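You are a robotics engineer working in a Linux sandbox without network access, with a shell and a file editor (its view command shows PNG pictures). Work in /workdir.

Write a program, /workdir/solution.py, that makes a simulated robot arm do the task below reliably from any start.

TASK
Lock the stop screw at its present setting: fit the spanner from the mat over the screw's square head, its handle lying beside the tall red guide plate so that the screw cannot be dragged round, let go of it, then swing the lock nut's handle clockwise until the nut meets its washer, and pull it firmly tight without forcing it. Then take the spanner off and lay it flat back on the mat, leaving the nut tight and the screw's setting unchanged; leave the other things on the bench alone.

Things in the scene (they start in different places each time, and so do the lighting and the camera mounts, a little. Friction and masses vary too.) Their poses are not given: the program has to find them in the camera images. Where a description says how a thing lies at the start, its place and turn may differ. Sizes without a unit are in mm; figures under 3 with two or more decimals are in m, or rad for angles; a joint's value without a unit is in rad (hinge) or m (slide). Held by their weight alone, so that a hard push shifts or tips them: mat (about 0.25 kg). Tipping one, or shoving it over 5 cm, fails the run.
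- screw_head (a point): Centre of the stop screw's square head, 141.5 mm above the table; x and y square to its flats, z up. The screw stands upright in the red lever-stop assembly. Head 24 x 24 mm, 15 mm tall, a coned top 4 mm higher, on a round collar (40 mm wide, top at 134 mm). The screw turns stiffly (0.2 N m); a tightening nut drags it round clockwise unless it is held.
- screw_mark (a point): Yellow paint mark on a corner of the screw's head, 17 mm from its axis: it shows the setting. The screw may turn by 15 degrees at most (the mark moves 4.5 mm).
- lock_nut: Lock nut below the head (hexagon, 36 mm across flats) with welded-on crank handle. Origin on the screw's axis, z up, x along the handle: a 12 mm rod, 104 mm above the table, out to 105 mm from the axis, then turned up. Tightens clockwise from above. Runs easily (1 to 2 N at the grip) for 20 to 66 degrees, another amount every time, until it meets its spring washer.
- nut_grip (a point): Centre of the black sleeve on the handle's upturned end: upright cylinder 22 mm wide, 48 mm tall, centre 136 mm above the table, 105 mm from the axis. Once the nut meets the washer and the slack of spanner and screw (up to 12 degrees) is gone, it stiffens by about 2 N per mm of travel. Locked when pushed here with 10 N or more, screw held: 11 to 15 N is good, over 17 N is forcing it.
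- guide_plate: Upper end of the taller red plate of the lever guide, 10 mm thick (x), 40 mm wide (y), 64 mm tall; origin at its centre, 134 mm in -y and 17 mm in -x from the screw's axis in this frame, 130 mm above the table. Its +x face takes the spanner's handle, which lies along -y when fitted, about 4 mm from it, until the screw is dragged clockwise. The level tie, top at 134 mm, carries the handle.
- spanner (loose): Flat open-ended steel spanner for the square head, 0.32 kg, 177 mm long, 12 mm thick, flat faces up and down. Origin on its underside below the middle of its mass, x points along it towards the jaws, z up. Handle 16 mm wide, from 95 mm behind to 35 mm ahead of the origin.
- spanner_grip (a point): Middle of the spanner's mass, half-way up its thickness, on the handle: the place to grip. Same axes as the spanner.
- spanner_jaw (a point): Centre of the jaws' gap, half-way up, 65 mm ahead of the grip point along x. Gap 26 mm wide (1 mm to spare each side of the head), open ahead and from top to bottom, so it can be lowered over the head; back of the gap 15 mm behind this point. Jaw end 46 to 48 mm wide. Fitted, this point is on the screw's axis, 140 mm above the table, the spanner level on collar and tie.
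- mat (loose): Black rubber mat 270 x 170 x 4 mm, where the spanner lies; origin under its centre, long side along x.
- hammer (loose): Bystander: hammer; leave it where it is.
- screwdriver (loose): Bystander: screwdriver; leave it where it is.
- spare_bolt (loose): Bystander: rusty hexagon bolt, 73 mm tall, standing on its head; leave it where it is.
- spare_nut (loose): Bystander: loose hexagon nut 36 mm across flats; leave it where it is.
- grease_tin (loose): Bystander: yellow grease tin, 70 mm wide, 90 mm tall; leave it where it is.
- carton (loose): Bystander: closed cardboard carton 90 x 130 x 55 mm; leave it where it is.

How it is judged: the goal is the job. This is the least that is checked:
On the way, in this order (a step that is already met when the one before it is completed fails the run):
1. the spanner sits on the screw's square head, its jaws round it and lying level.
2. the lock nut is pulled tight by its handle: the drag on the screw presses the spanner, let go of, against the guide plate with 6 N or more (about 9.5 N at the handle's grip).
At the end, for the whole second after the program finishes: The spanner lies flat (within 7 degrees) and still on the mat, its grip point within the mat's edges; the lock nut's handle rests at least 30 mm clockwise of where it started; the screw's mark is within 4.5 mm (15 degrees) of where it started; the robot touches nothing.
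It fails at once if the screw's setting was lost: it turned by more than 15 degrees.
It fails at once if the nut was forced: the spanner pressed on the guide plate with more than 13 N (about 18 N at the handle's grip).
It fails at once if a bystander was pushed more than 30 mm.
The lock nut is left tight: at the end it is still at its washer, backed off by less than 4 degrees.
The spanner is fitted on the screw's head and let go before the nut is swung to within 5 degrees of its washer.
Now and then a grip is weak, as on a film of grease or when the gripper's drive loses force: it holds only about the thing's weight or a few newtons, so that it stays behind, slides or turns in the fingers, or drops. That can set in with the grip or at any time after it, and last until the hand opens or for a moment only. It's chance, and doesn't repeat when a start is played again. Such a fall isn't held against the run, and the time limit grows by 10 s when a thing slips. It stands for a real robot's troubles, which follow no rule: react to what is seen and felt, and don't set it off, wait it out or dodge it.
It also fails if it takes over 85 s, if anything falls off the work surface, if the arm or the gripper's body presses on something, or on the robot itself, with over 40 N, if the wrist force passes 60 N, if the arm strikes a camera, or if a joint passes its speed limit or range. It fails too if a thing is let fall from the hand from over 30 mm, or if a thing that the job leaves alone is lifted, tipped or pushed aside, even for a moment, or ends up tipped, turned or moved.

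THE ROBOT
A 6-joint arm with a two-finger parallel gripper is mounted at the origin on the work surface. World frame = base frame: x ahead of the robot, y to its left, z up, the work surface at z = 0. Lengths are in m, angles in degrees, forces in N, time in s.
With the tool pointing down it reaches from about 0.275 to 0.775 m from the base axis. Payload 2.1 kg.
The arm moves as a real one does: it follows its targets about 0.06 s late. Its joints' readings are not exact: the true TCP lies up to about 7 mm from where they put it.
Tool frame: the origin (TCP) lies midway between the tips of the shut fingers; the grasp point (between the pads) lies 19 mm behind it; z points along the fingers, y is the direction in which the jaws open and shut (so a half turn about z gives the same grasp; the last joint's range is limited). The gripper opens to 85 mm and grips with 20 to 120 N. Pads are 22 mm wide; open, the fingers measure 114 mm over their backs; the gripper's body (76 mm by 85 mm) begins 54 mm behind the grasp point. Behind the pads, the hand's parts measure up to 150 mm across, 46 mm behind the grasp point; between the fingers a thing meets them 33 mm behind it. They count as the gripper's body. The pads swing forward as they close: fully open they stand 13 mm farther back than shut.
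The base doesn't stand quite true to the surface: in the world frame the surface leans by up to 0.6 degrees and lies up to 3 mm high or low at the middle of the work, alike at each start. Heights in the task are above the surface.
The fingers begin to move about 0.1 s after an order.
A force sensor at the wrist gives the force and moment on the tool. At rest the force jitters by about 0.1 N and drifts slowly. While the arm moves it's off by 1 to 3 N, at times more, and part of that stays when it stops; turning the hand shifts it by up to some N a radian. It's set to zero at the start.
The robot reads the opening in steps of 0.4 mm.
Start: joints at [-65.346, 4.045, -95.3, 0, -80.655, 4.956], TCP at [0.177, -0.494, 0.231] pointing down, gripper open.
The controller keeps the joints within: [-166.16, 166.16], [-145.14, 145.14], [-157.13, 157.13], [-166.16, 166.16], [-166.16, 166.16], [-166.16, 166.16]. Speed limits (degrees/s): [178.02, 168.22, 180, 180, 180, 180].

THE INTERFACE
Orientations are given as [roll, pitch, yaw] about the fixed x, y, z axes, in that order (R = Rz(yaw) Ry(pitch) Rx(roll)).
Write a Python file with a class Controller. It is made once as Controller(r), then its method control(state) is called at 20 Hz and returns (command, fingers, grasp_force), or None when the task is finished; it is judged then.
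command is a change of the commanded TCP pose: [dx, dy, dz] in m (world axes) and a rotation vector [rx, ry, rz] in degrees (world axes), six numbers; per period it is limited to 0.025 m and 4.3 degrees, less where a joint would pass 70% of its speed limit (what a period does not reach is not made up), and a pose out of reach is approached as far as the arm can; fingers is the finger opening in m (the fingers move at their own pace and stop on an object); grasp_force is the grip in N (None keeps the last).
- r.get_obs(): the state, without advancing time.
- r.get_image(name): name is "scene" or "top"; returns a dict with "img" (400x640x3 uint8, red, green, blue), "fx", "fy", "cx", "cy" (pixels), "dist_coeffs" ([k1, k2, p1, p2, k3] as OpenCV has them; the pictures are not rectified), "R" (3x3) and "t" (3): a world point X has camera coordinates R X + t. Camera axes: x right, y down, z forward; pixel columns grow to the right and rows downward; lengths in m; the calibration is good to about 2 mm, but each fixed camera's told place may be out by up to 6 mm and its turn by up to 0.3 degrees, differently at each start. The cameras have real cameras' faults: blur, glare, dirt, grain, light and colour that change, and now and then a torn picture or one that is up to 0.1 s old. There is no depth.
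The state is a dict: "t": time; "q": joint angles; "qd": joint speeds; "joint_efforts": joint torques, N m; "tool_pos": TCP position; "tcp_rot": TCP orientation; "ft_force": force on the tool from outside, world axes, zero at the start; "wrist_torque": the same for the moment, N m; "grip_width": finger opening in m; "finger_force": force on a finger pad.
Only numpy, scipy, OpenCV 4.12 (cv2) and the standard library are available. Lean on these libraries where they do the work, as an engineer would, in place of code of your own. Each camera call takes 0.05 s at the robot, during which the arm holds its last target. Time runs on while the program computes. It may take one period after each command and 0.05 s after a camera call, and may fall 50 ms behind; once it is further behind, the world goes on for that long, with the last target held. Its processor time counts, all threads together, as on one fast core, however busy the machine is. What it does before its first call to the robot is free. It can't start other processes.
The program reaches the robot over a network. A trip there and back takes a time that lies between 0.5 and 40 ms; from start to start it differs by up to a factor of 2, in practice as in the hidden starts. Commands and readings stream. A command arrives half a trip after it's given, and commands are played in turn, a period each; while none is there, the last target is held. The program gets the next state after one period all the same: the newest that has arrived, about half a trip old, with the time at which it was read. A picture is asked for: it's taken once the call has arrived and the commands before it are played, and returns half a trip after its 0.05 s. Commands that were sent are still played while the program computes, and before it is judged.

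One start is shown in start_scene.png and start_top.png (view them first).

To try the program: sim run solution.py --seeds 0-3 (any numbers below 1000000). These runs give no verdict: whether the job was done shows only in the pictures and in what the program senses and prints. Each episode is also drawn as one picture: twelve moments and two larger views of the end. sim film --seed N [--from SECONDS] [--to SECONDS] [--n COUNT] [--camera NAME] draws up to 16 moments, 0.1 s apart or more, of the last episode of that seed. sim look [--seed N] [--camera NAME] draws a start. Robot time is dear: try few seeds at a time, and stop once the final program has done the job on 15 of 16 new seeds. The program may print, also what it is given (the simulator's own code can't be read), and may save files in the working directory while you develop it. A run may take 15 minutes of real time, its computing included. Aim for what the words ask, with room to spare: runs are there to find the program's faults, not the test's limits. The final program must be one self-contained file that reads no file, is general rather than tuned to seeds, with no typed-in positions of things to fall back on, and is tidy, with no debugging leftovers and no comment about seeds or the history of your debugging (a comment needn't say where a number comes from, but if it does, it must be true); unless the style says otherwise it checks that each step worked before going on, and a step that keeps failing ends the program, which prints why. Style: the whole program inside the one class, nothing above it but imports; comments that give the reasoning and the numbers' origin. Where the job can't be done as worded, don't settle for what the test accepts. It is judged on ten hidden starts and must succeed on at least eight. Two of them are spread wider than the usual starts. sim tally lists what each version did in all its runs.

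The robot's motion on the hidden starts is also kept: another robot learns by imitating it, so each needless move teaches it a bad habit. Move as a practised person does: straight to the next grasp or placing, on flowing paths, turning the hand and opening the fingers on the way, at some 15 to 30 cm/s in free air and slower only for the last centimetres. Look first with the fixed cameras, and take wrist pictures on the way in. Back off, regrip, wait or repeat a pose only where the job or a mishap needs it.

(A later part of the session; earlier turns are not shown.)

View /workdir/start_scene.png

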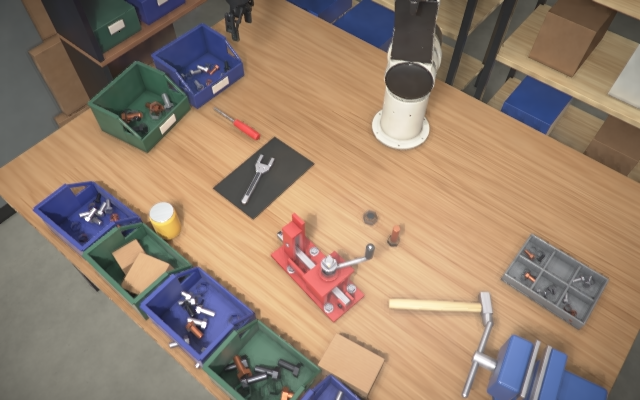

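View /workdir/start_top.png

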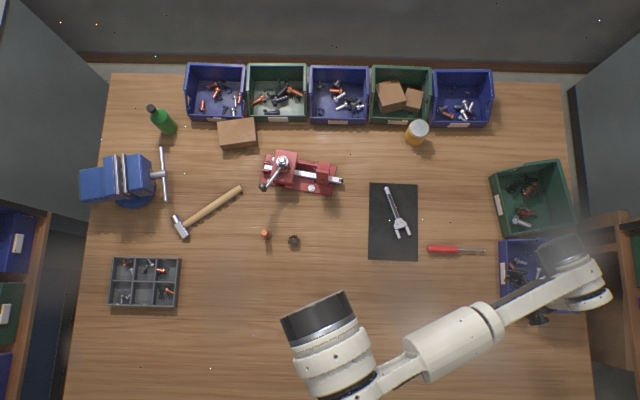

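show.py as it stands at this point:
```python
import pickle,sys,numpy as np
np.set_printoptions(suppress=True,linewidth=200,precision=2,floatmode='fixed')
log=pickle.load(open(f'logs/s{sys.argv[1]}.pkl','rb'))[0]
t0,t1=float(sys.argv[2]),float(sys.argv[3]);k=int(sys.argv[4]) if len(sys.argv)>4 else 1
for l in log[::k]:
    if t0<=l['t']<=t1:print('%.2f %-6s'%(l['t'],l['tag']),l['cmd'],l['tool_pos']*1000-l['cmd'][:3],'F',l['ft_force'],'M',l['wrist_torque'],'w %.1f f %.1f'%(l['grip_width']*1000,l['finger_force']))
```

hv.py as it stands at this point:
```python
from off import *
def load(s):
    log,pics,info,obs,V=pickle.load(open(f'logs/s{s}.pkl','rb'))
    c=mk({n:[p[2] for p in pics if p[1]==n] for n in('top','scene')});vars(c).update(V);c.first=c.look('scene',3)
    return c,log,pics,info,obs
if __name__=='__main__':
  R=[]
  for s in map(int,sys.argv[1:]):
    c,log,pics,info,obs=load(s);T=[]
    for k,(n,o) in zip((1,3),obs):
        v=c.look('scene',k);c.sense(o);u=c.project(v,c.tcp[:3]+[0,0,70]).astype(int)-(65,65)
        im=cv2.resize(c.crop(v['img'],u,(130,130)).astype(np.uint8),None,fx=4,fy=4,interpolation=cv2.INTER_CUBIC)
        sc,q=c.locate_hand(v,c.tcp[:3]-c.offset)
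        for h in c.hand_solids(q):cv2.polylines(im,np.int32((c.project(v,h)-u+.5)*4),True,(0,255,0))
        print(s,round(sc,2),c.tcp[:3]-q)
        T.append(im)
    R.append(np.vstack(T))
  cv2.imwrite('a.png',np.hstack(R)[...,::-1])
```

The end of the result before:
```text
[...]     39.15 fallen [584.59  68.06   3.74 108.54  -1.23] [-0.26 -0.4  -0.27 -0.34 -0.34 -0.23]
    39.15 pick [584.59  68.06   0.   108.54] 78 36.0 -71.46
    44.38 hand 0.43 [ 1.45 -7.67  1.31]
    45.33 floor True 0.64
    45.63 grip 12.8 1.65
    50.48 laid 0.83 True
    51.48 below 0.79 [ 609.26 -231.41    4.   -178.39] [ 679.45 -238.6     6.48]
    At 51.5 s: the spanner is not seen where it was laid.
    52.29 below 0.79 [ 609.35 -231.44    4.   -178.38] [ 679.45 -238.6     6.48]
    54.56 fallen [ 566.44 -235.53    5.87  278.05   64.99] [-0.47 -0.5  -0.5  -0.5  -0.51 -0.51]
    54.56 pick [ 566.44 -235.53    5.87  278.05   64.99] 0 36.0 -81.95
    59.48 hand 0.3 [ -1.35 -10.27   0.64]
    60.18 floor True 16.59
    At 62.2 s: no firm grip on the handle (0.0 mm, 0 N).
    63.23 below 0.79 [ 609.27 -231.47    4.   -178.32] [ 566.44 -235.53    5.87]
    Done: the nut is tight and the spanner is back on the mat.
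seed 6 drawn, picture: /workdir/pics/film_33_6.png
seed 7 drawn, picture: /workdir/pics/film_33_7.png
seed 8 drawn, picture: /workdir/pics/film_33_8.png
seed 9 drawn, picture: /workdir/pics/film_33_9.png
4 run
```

```bash
cd /workdir; cp logs/s[6-9].pkl old/; python3 show.py 7 12.8 14.5 2;python3 show.py 9 25.5 26.4 2; python3 show.py 8 12.9 15.2; cat > fv.py <<'E'
from hv import *
def cases(s,d='logs'):
    log,pics,info,obs,V=pickle.load(open(f'{d}/s{s}.pkl','rb'))
    c=mk({n:[p[2] for p in pics if p[1]==n][:3] for n in('top','scene')});c.survey();print()
    out=[]
    for t,n,a in info:
        if a[0]=='fallen':
            c.r.d={'scene':[p[2] for p in pics[n-6:n-3]],'top':[p[2] for p in pics[n-3:n]]}
            out.append((c,[c.look('scene',3),c.align(c.look('top',3))],a[1],t))
    return out
def tile(c,v,p,k=3):
    u=c.project(v,p[:3]).astype(int)-55
    im=cv2.resize(c.crop(v['img'],u,(110,110)).astype(np.uint8),None,fx=k,fy=k,interpolation=cv2.INTER_CUBIC)
    for s in c.spanner_solids(p):cv2.polylines(im,np.int32((c.project(v,s[1:])-u+.5)*k),True,(0,255,0))
    return im,u
if __name__=='__main__':
    R=[]
    for s,idx in((6,(0,1)),(7,(0,)),(9,(0,3))):
        C=cases(s,'old')
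        for i in idx:
            c,vs,p,t=C[i];T=[]
            for v,e in zip(vs,c.empty):
                im,u=tile(c,v,p);T+=[im,cv2.resize(np.dstack([np.uint8(np.clip(c.crop(c.novelty(v,e),u,(110,110))*200+50,0,255))]*3),None,fx=3,fy=3)]
            R.append(np.vstack(T))
    cv2.imwrite('a.png',np.hstack(R)[...,::-1])
    log,pics,info,obs,V=pickle.load(open('old/s8.pkl','rb'));n=[n for t,n,a in info if a[0]=='seated']
    cv2.imwrite('b.png',np.hstack([cv2.resize(pics[k-1][2]['img'][200:330,250:410],None,fx=5,fy=5,interpolation=cv2.INTER_CUBIC) for k in n])[...,::-1])
E
python3 fv.py >/dev/null
```

View /workdir/a.png

View /workdir/b.png

```text
12.85 pick.touch [513.16  40.36 154.00  86.82] [ 0.06 -0.43  3.56] F [-6.25 -1.50 -0.27] M [-0.07  0.14  0.08] w 36.1 f 0.0
12.95 pick.touch [513.16  40.36 148.00  86.82] [ 0.05 -0.41  3.37] F [-6.32 -1.57  0.18] M [-0.05  0.16  0.10] w 36.1 f 0.0
13.05 pick.touch [513.16  40.36 142.00  86.82] [ 0.06 -0.42  3.32] F [-6.11 -1.87 -0.13] M [-0.04  0.13  0.09] w 36.1 f 0.0
13.15 pick.touch [513.16  40.36 136.00  86.82] [ 0.08 -0.41  3.31] F [-6.22 -1.68  0.05] M [-0.05  0.13  0.06] w 36.1 f 0.0
13.25 pick.touch [513.16  40.36 130.00  86.82] [ 0.09 -0.41  3.29] F [-5.94 -1.52 -0.10] M [-0.04  0.13  0.09] w 36.1 f 0.0
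13.35 pick.touch [513.16  40.36 124.00  86.82] [ 0.09 -0.41  3.28] F [-5.67 -2.20  0.08] M [-0.05  0.13  0.07] w 36.1 f 0.0
13.45 pick.touch [513.16  40.36 118.00  86.82] [ 0.09 -0.39  3.28] F [-5.65 -1.94 -0.02] M [-0.04  0.13  0.09] w 36.1 f 0.0
13.55 pick.touch [513.16  40.36 112.00  86.82] [ 0.08 -0.29  3.27] F [-6.06 -2.16 -0.39] M [-0.04  0.12  0.08] w 36.1 f 0.0
13.65 pick.touch [513.16  40.36 106.00  86.82] [ 0.07 -0.24  3.28] F [-6.28 -2.22 -0.25] M [-0.05  0.13  0.08] w 36.1 f 0.0
13.75 pick.touch [513.16  40.36 100.00  86.82] [ 0.07 -0.20  3.27] F [-5.85 -2.08 -0.24] M [-0.06  0.13  0.06] w 36.1 f 0.0
13.85 pick.touch [513.16  40.36  94.00  86.82] [ 0.07 -0.17  3.26] F [-5.97 -1.71 -0.29] M [-0.05  0.15  0.10] w 36.1 f 0.0
13.95 pick.touch [513.16  40.36  88.00  86.82] [ 0.06 -0.18  3.25] F [-6.33 -1.86 -0.37] M [-0.05  0.14  0.09] w 36.1 f 0.0
14.05 pick.touch [513.16  40.36  82.00  86.82] [ 0.07 -0.17  3.26] F [-6.14 -2.06 -0.10] M [-0.04  0.13  0.06] w 36.1 f 0.0
14.15 pick.touch [513.16  40.36  76.00  86.82] [ 0.06 -0.16  3.26] F [-6.17 -1.80  0.31] M [-0.05  0.13  0.09] w 36.1 f 0.0
14.25 pick.touch [513.16  40.36  70.00  86.82] [ 0.07 -0.17  3.26] F [-6.22 -2.09  0.06] M [-0.06  0.17  0.08] w 36.1 f 0.0
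14.35 brake  [513.16  40.36  64.00  86.82] [-0.10 -0.18  3.29] F [-13.25  -1.40   6.91] M [0.02 0.39 0.12] w 36.1 f 0.0
14.45 brake  [513.16  40.36  61.12  86.82] [-0.97 -0.25  0.95] F [-11.17  -1.89   0.50] M [-0.05  0.53  0.08] w 36.1 f 0.0
25.57 pick.touch [582.16  59.17 103.00 108.72] [ 0.03 -0.29  3.24] F [-7.31  1.59 -0.03] M [-0.01 -0.06 -0.15] w 36.1 f 0.0
25.68 pick.touch [582.16  59.17  97.00 108.72] [ 0.04 -0.28  3.24] F [-6.88  1.50  0.12] M [-0.01 -0.06 -0.15] w 36.1 f 0.0
25.77 pick.touch [582.16  59.17  91.00 108.72] [ 0.03 -0.28  3.25] F [-7.24  1.55  0.01] M [-0.01 -0.05 -0.13] w 36.1 f 0.0
25.88 pick.touch [582.16  59.17  85.00 108.72] [ 0.04 -0.27  3.24] F [-7.26  1.71  0.01] M [-0.03 -0.06 -0.14] w 36.1 f 0.0
25.98 pick.touch [582.16  59.17  79.00 108.72] [ 0.03 -0.29  3.23] F [-6.99  2.08  0.29] M [-0.01 -0.07 -0.14] w 36.1 f 0.0
26.07 pick.touch [582.16  59.17  73.00 108.72] [ 0.03 -0.26  3.24] F [-7.13  1.60 -0.04] M [-0.00 -0.06 -0.14] w 36.1 f 0.0
26.18 pick.touch [582.16  59.17  67.00 108.72] [ 0.02 -0.20  3.23] F [-6.81  1.98 -0.15] M [-0.02 -0.05 -0.16] w 36.1 f 0.0
26.27 brake  [582.16  59.17  62.20 108.72] [-0.89 -0.67  2.94] F [-19.04  -3.08   0.82] M [-0.46  1.08 -0.27] w 36.1 f 0.0
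26.38 search.move [582.16  59.17  60.47 108.72] [-1.27 -0.67 -0.12] F [-11.39  -0.71  -1.10] M [-0.25  0.43 -0.25] w 36.1 f 0.0
12.93 take_off.hop.move [609.11 144.56 161.50 -66.95] [ 0.69  2.46 13.40] F [ 1.56 -0.95 -0.07] M [-0.09 -0.01 -0.00] w 43.8 f 0.0
12.98 take_off.hop.move [609.75 142.33 154.03 -66.88] [ 0.97  0.25 11.72] F [ 0.41 -1.05 -0.44] M [-0.07 -0.03 -0.02] w 43.8 f 0.0
13.03 take_off.hop.move [610.07 141.20 147.77 -66.84] [ 0.79 -0.71  9.24] F [ 0.84 -1.08 -1.32] M [-0.05  0.01 -0.01] w 43.8 f 0.0
13.08 take_off.hop.move [610.21 140.71 142.89 -66.82] [ 0.38 -0.77  6.62] F [ 0.60 -0.46 -0.54] M [-0.01 -0.00  0.01] w 43.8 f 0.0
13.13 take_off.hop.move [610.26 140.54 139.41 -66.82] [ 0.07 -0.62  4.33] F [ 0.72 -0.19 -0.93] M [-0.01  0.00 -0.01] w 43.8 f 0.0
13.18 take_off.hop.move [610.27 140.50 137.34 -66.81] [-0.09 -0.42  2.45] F [ 0.35 -0.35 -0.83] M [-0.01 -0.00 -0.01] w 43.8 f 0.0
13.23 take_off.close_ge [610.28 140.50 136.68 -66.81] [-0.12 -0.17  0.92] F [ 0.39 -0.23 -0.91] M [ 0.01 -0.00  0.01] w 43.8 f 0.0
13.28 take_off.close_ge [610.28 140.50 136.68 -66.81] [-0.08  0.02  0.22] F [ 0.41  0.15 -0.22] M [ 0.00 -0.01 -0.03] w 43.8 f 0.0
13.33 take_off.close_ge [610.28 140.53 136.68 -66.84] [0.01 0.10 0.23] F [ 0.49 -0.00 -0.19] M [-0.01 -0.00 -0.02] w 43.8 f 0.0
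13.38 take_off.close_ge [610.28 140.54 136.68 -66.86] [0.02 0.09 0.22] F [ 0.43 -0.17 -0.09] M [ 0.01  0.00 -0.02] w 38.8 f 0.0
13.43 take_off.close_ge [610.29 140.55 136.68 -66.87] [0.04 0.08 0.22] F [ 0.51 -0.16 -0.01] M [ 0.00  0.01 -0.02] w 33.0 f 0.0
13.48 take_off.close_ge [610.30 140.55 136.68 -66.89] [0.04 0.10 0.23] F [ 0.39 -0.26 -0.01] M [ 0.01 -0.01  0.00] w 26.8 f 0.0
13.53 take_off.close_ge [610.30 140.55 136.68 -66.90] [0.04 0.10 0.22] F [ 0.58 -0.17  0.02] M [ 0.02 -0.00  0.00] w 24.4 f 0.0
13.58 take_off.close_ge [610.31 140.56 136.68 -66.90] [0.06 0.10 0.26] F [ 0.58 -0.10  0.08] M [-0.01  0.00 -0.00] w 22.9 f 0.0
13.63 take_off.close_ge [610.33 140.57 136.68 -66.91] [0.04 0.10 0.29] F [ 0.57 -0.16  0.04] M [-0.00  0.01  0.00] w 21.7 f 0.0
13.68 take_off.close_ge [610.34 140.57 136.68 -66.92] [0.02 0.13 0.30] F [ 0.43 -0.06  0.07] M [ 0.01  0.03 -0.01] w 20.2 f 0.0
13.73 take_off.close_ge [610.35 140.58 136.68 -66.93] [0.00 0.14 0.29] F [ 0.46 -0.05 -0.00] M [ 0.01 -0.00 -0.01] w 18.6 f 0.0
13.78 take_off.close_ge [610.35 140.60 136.68 -66.94] [0.07 0.15 0.29] F [ 1.29  0.31 -0.01] M [ 0.04 -0.17  0.00] w 17.1 f 0.4
13.83 take_off.close_ge [610.42 140.64 136.68 -66.95] [0.47 0.32 0.34] F [2.14 0.89 1.29] M [ 0.15 -0.27 -0.01] w 15.5 f 8.8
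13.88 take_off.close_ge [610.89 140.88 136.68 -66.96] [0.00 0.09 0.41] F [ 2.18  0.72 -0.19] M [ 0.16 -0.30  0.01] w 15.1 f 20.3
13.93 take_off.close_ge [611.36 141.11 136.68 -66.96] [-0.45 -0.14  0.45] F [ 1.70  0.22 -3.80] M [ 0.03 -0.24  0.02] w 15.1 f 19.9
13.98 take_off.close_ge [611.79 141.29 136.68 -66.95] [-0.86 -0.31  0.42] F [-1.07 -0.66 -1.43] M [-0.12  0.29  0.04] w 15.5 f 20.2
14.03 take_off.close_ge.close [612.00 141.41 136.68 -66.94] [-1.02 -0.42  0.41] F [-4.67 -1.28  1.79] M [-0.24  0.94  0.05] w 15.5 f 20.5
14.08 take_off.ease_up [612.00 141.41 136.68 -66.94] [-0.91 -0.39  0.77] F [-5.85 -1.56 -1.84] M [-0.35  1.17  0.15] w 12.8 f 98.0
14.13 take_off.ease_up [611.83 141.45 137.88 -66.86] [-0.72 -0.43 -0.46] F [-5.89 -1.25  4.79] M [-0.25  1.17  0.08] w 12.8 f 98.6
14.18 take_off.ease_up [611.66 141.52 139.08 -66.81] [-0.59 -0.49 -1.60] F [-2.60 -1.00 -3.66] M [-0.21  0.54  0.03] w 12.8 f 97.9
14.23 take_off.ease_up [611.74 141.61 140.28 -66.80] [-0.80 -0.62 -2.47] F [-0.53 -0.68 -7.46] M [-0.19  0.07  0.02] w 12.8 f 97.9
14.28 take_off.ease_up [612.00 141.73 141.48 -66.80] [-1.08 -0.68 -2.89] F [ -0.57  -0.11 -10.96] M [-0.24  0.04  0.00] w 12.4 f 97.9
14.33 take_off.ease_up [612.25 141.89 142.68 -66.80] [-1.35 -0.79 -3.08] F [ -1.87   0.10 -13.02] M [-0.39  0.22  0.00] w 12.4 f 97.9
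14.38 take_off.ease_up [612.39 142.06 143.88 -66.81] [-1.45 -0.94 -3.12] F [ -3.49  -0.06 -14.58] M [-0.59  0.47  0.02] w 12.4 f 97.9
14.43 take_off.ease_up [612.41 142.23 145.08 -66.80] [-1.35 -1.08 -3.13] F [ -3.57  -2.55 -14.80] M [-1.07  0.50  0.10] w 12.4 f 97.9
14.48 take_off.ease_up [612.42 142.19 146.28 -66.75] [-1.24 -0.99 -3.00] F [ -4.54  -2.77 -14.54] M [-1.14  0.66  0.16] w 12.4 f 98.0
14.53 take_off.ease_up [612.35 142.14 147.48 -66.67] [-1.09 -0.88 -2.73] F [ -4.67  -2.25 -13.52] M [-1.03  0.73  0.17] w 12.4 f 98.0
14.58 take_off.ease_up [612.28 142.13 148.68 -66.57] [-0.93 -0.86 -2.48] F [ -4.48  -1.83 -12.74] M [-0.89  0.68  0.16] w 12.4 f 98.2
14.63 take_off.ease_up [612.21 142.15 149.88 -66.48] [-0.76 -0.83 -2.20] F [ -3.94  -2.02 -11.59] M [-0.82  0.64  0.16] w 12.4 f 98.4
14.68 take_off.ease_up [612.20 142.15 151.08 -66.39] [-0.63 -0.77 -1.92] F [-4.06 -2.24 -9.94] M [-0.74  0.65  0.15] w 12.4 f 98.6
14.73 take_off.ease_up [612.17 142.14 152.28 -66.31] [-0.42 -0.65 -1.56] F [-3.94 -2.34 -7.95] M [-0.68  0.74  0.22] w 12.4 f 98.8
14.78 take_off.ease_up [612.15 142.12 153.48 -66.19] [-0.13 -0.49 -1.13] F [-3.39 -1.84 -5.96] M [-0.51  0.72  0.24] w 12.4 f 99.2
14.83 take_off.ease_up [611.84 142.00 155.68 -66.05] [ 1.13  0.03 -1.36] F [ 0.86  0.23 -4.04] M [ 0.01 -0.06 -0.00] w 12.4 f 99.4
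14.88 take_off.ease_up [611.88 142.03 158.88 -66.06] [ 1.02  0.07 -2.26] F [ 0.36 -0.28 -4.47] M [-0.01 -0.03 -0.01] w 12.4 f 99.4
14.93 lay_down [611.88 142.03 163.08 -66.07] [ 0.55  0.01 -3.49] F [ 0.28 -0.22 -4.03] M [-0.02  0.05 -0.01] w 12.4 f 99.4
14.98 lay_down [611.79 141.61 169.13 -66.02] [ 0.39  0.37 -5.53] F [ 0.48 -0.05 -4.04] M [-0.02 -0.00 -0.01] w 12.4 f 99.4
15.03 lay_down [611.31 139.45 176.68 -65.76] [ 0.50  2.34 -7.56] F [ 0.57  0.40 -3.88] M [ 0.05 -0.05 -0.01] w 12.4 f 99.4
15.08 lay_down [610.03 133.66 184.00 -65.06] [ 1.24  6.67 -7.89] F [ 1.07  1.62 -3.69] M [ 0.16 -0.02 -0.02] w 12.4 f 99.4
15.13 lay_down [607.87 123.88 188.30 -63.87] [ 2.61 11.98 -4.81] F [ 1.00  2.46 -3.40] M [ 0.20  0.02 -0.01] w 12.4 f 99.4
15.18 lay_down [605.16 111.64 189.18 -62.38] [ 4.33 15.90  0.28] F [ 1.33  1.90 -2.50] M [ 0.16 -0.06 -0.03] w 12.4 f 99.4
```

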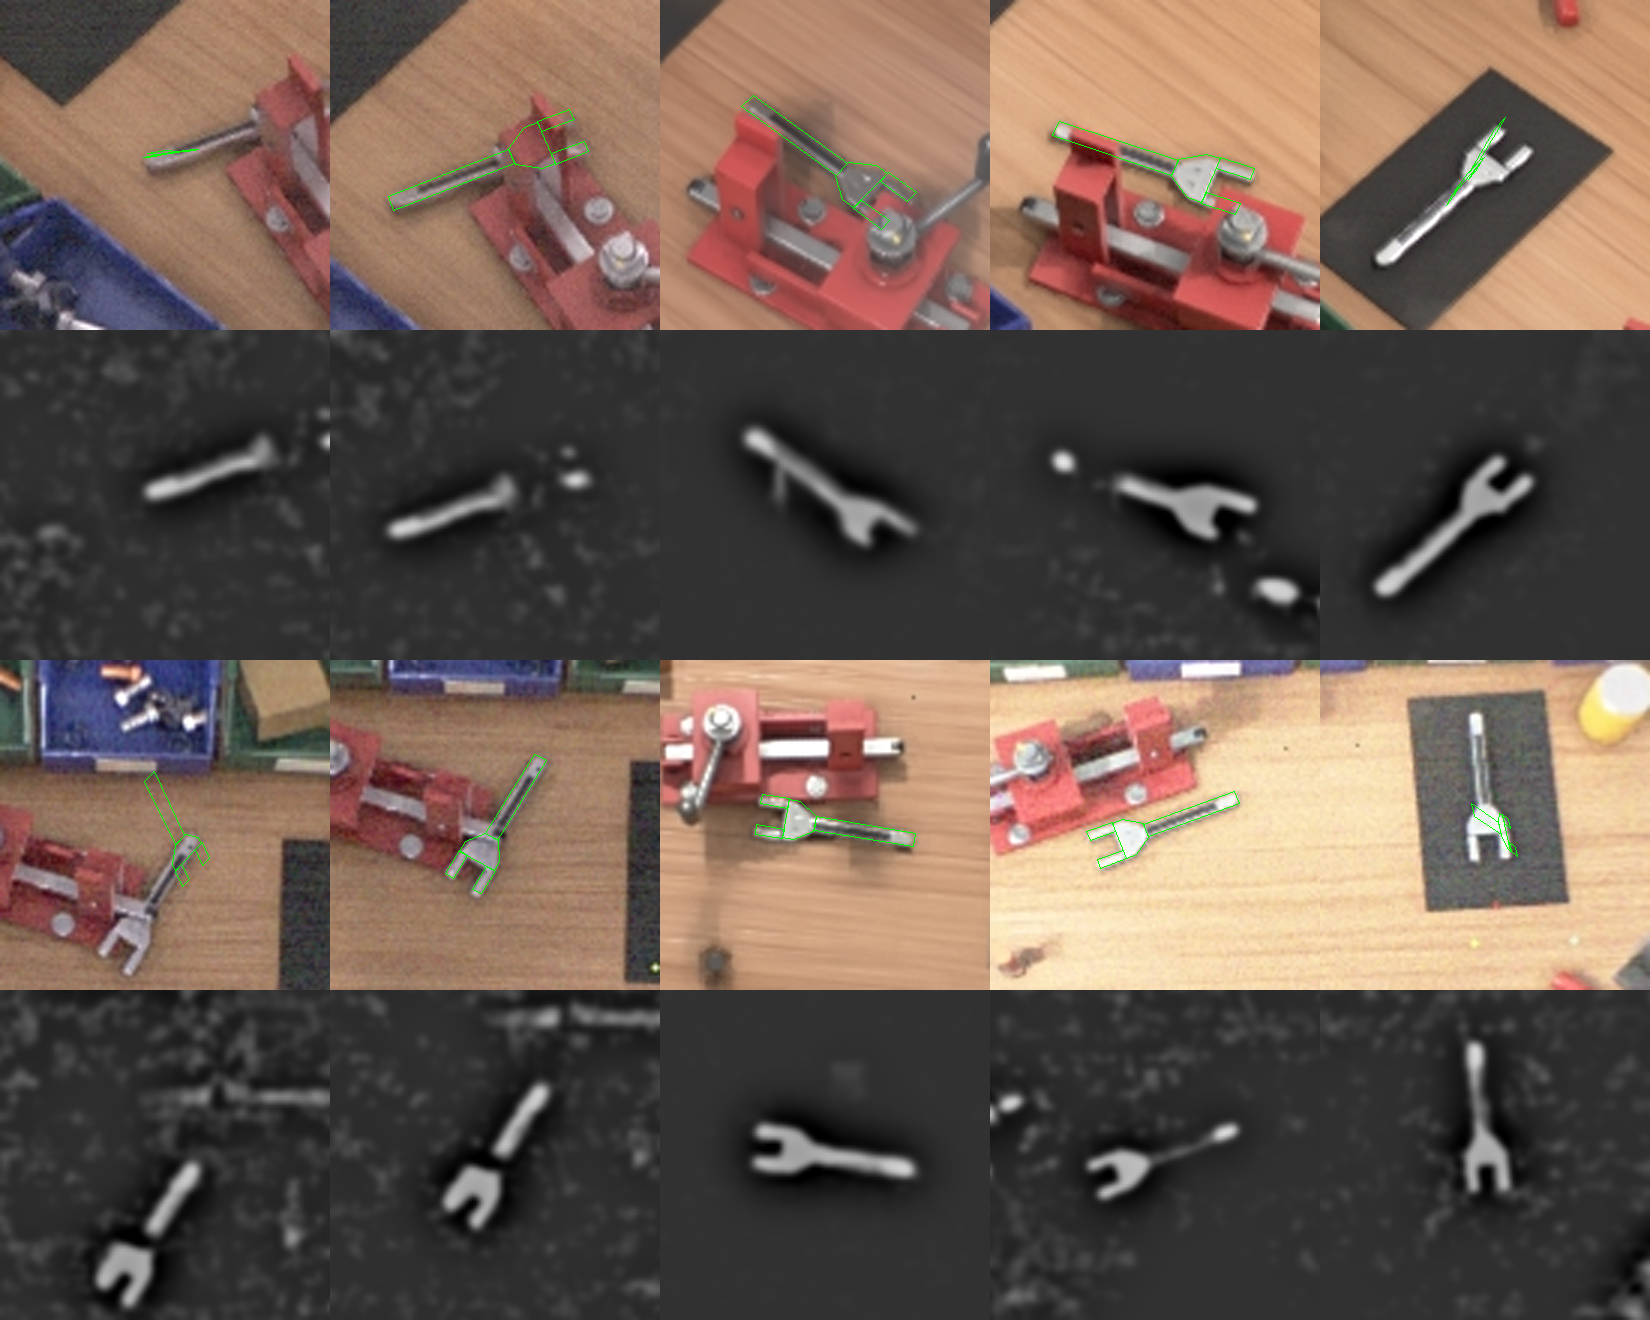

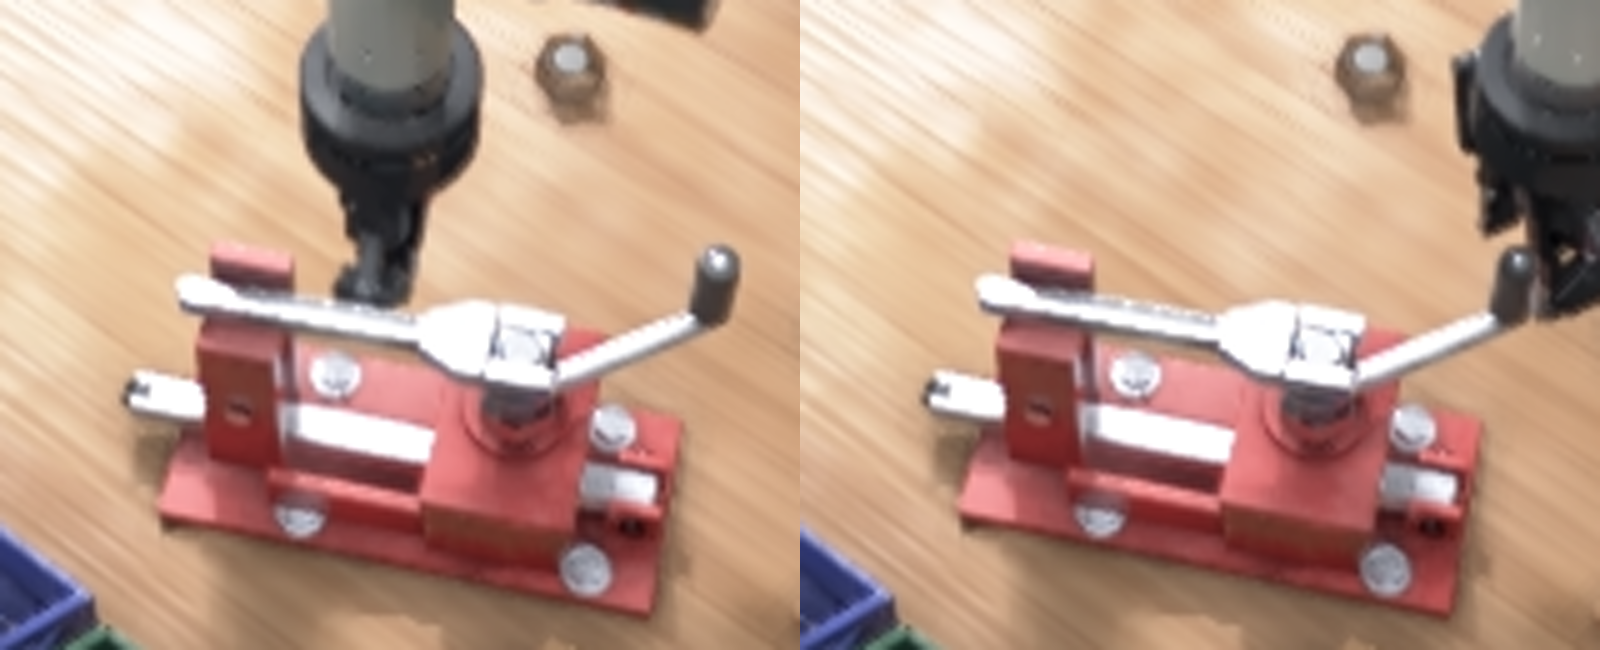

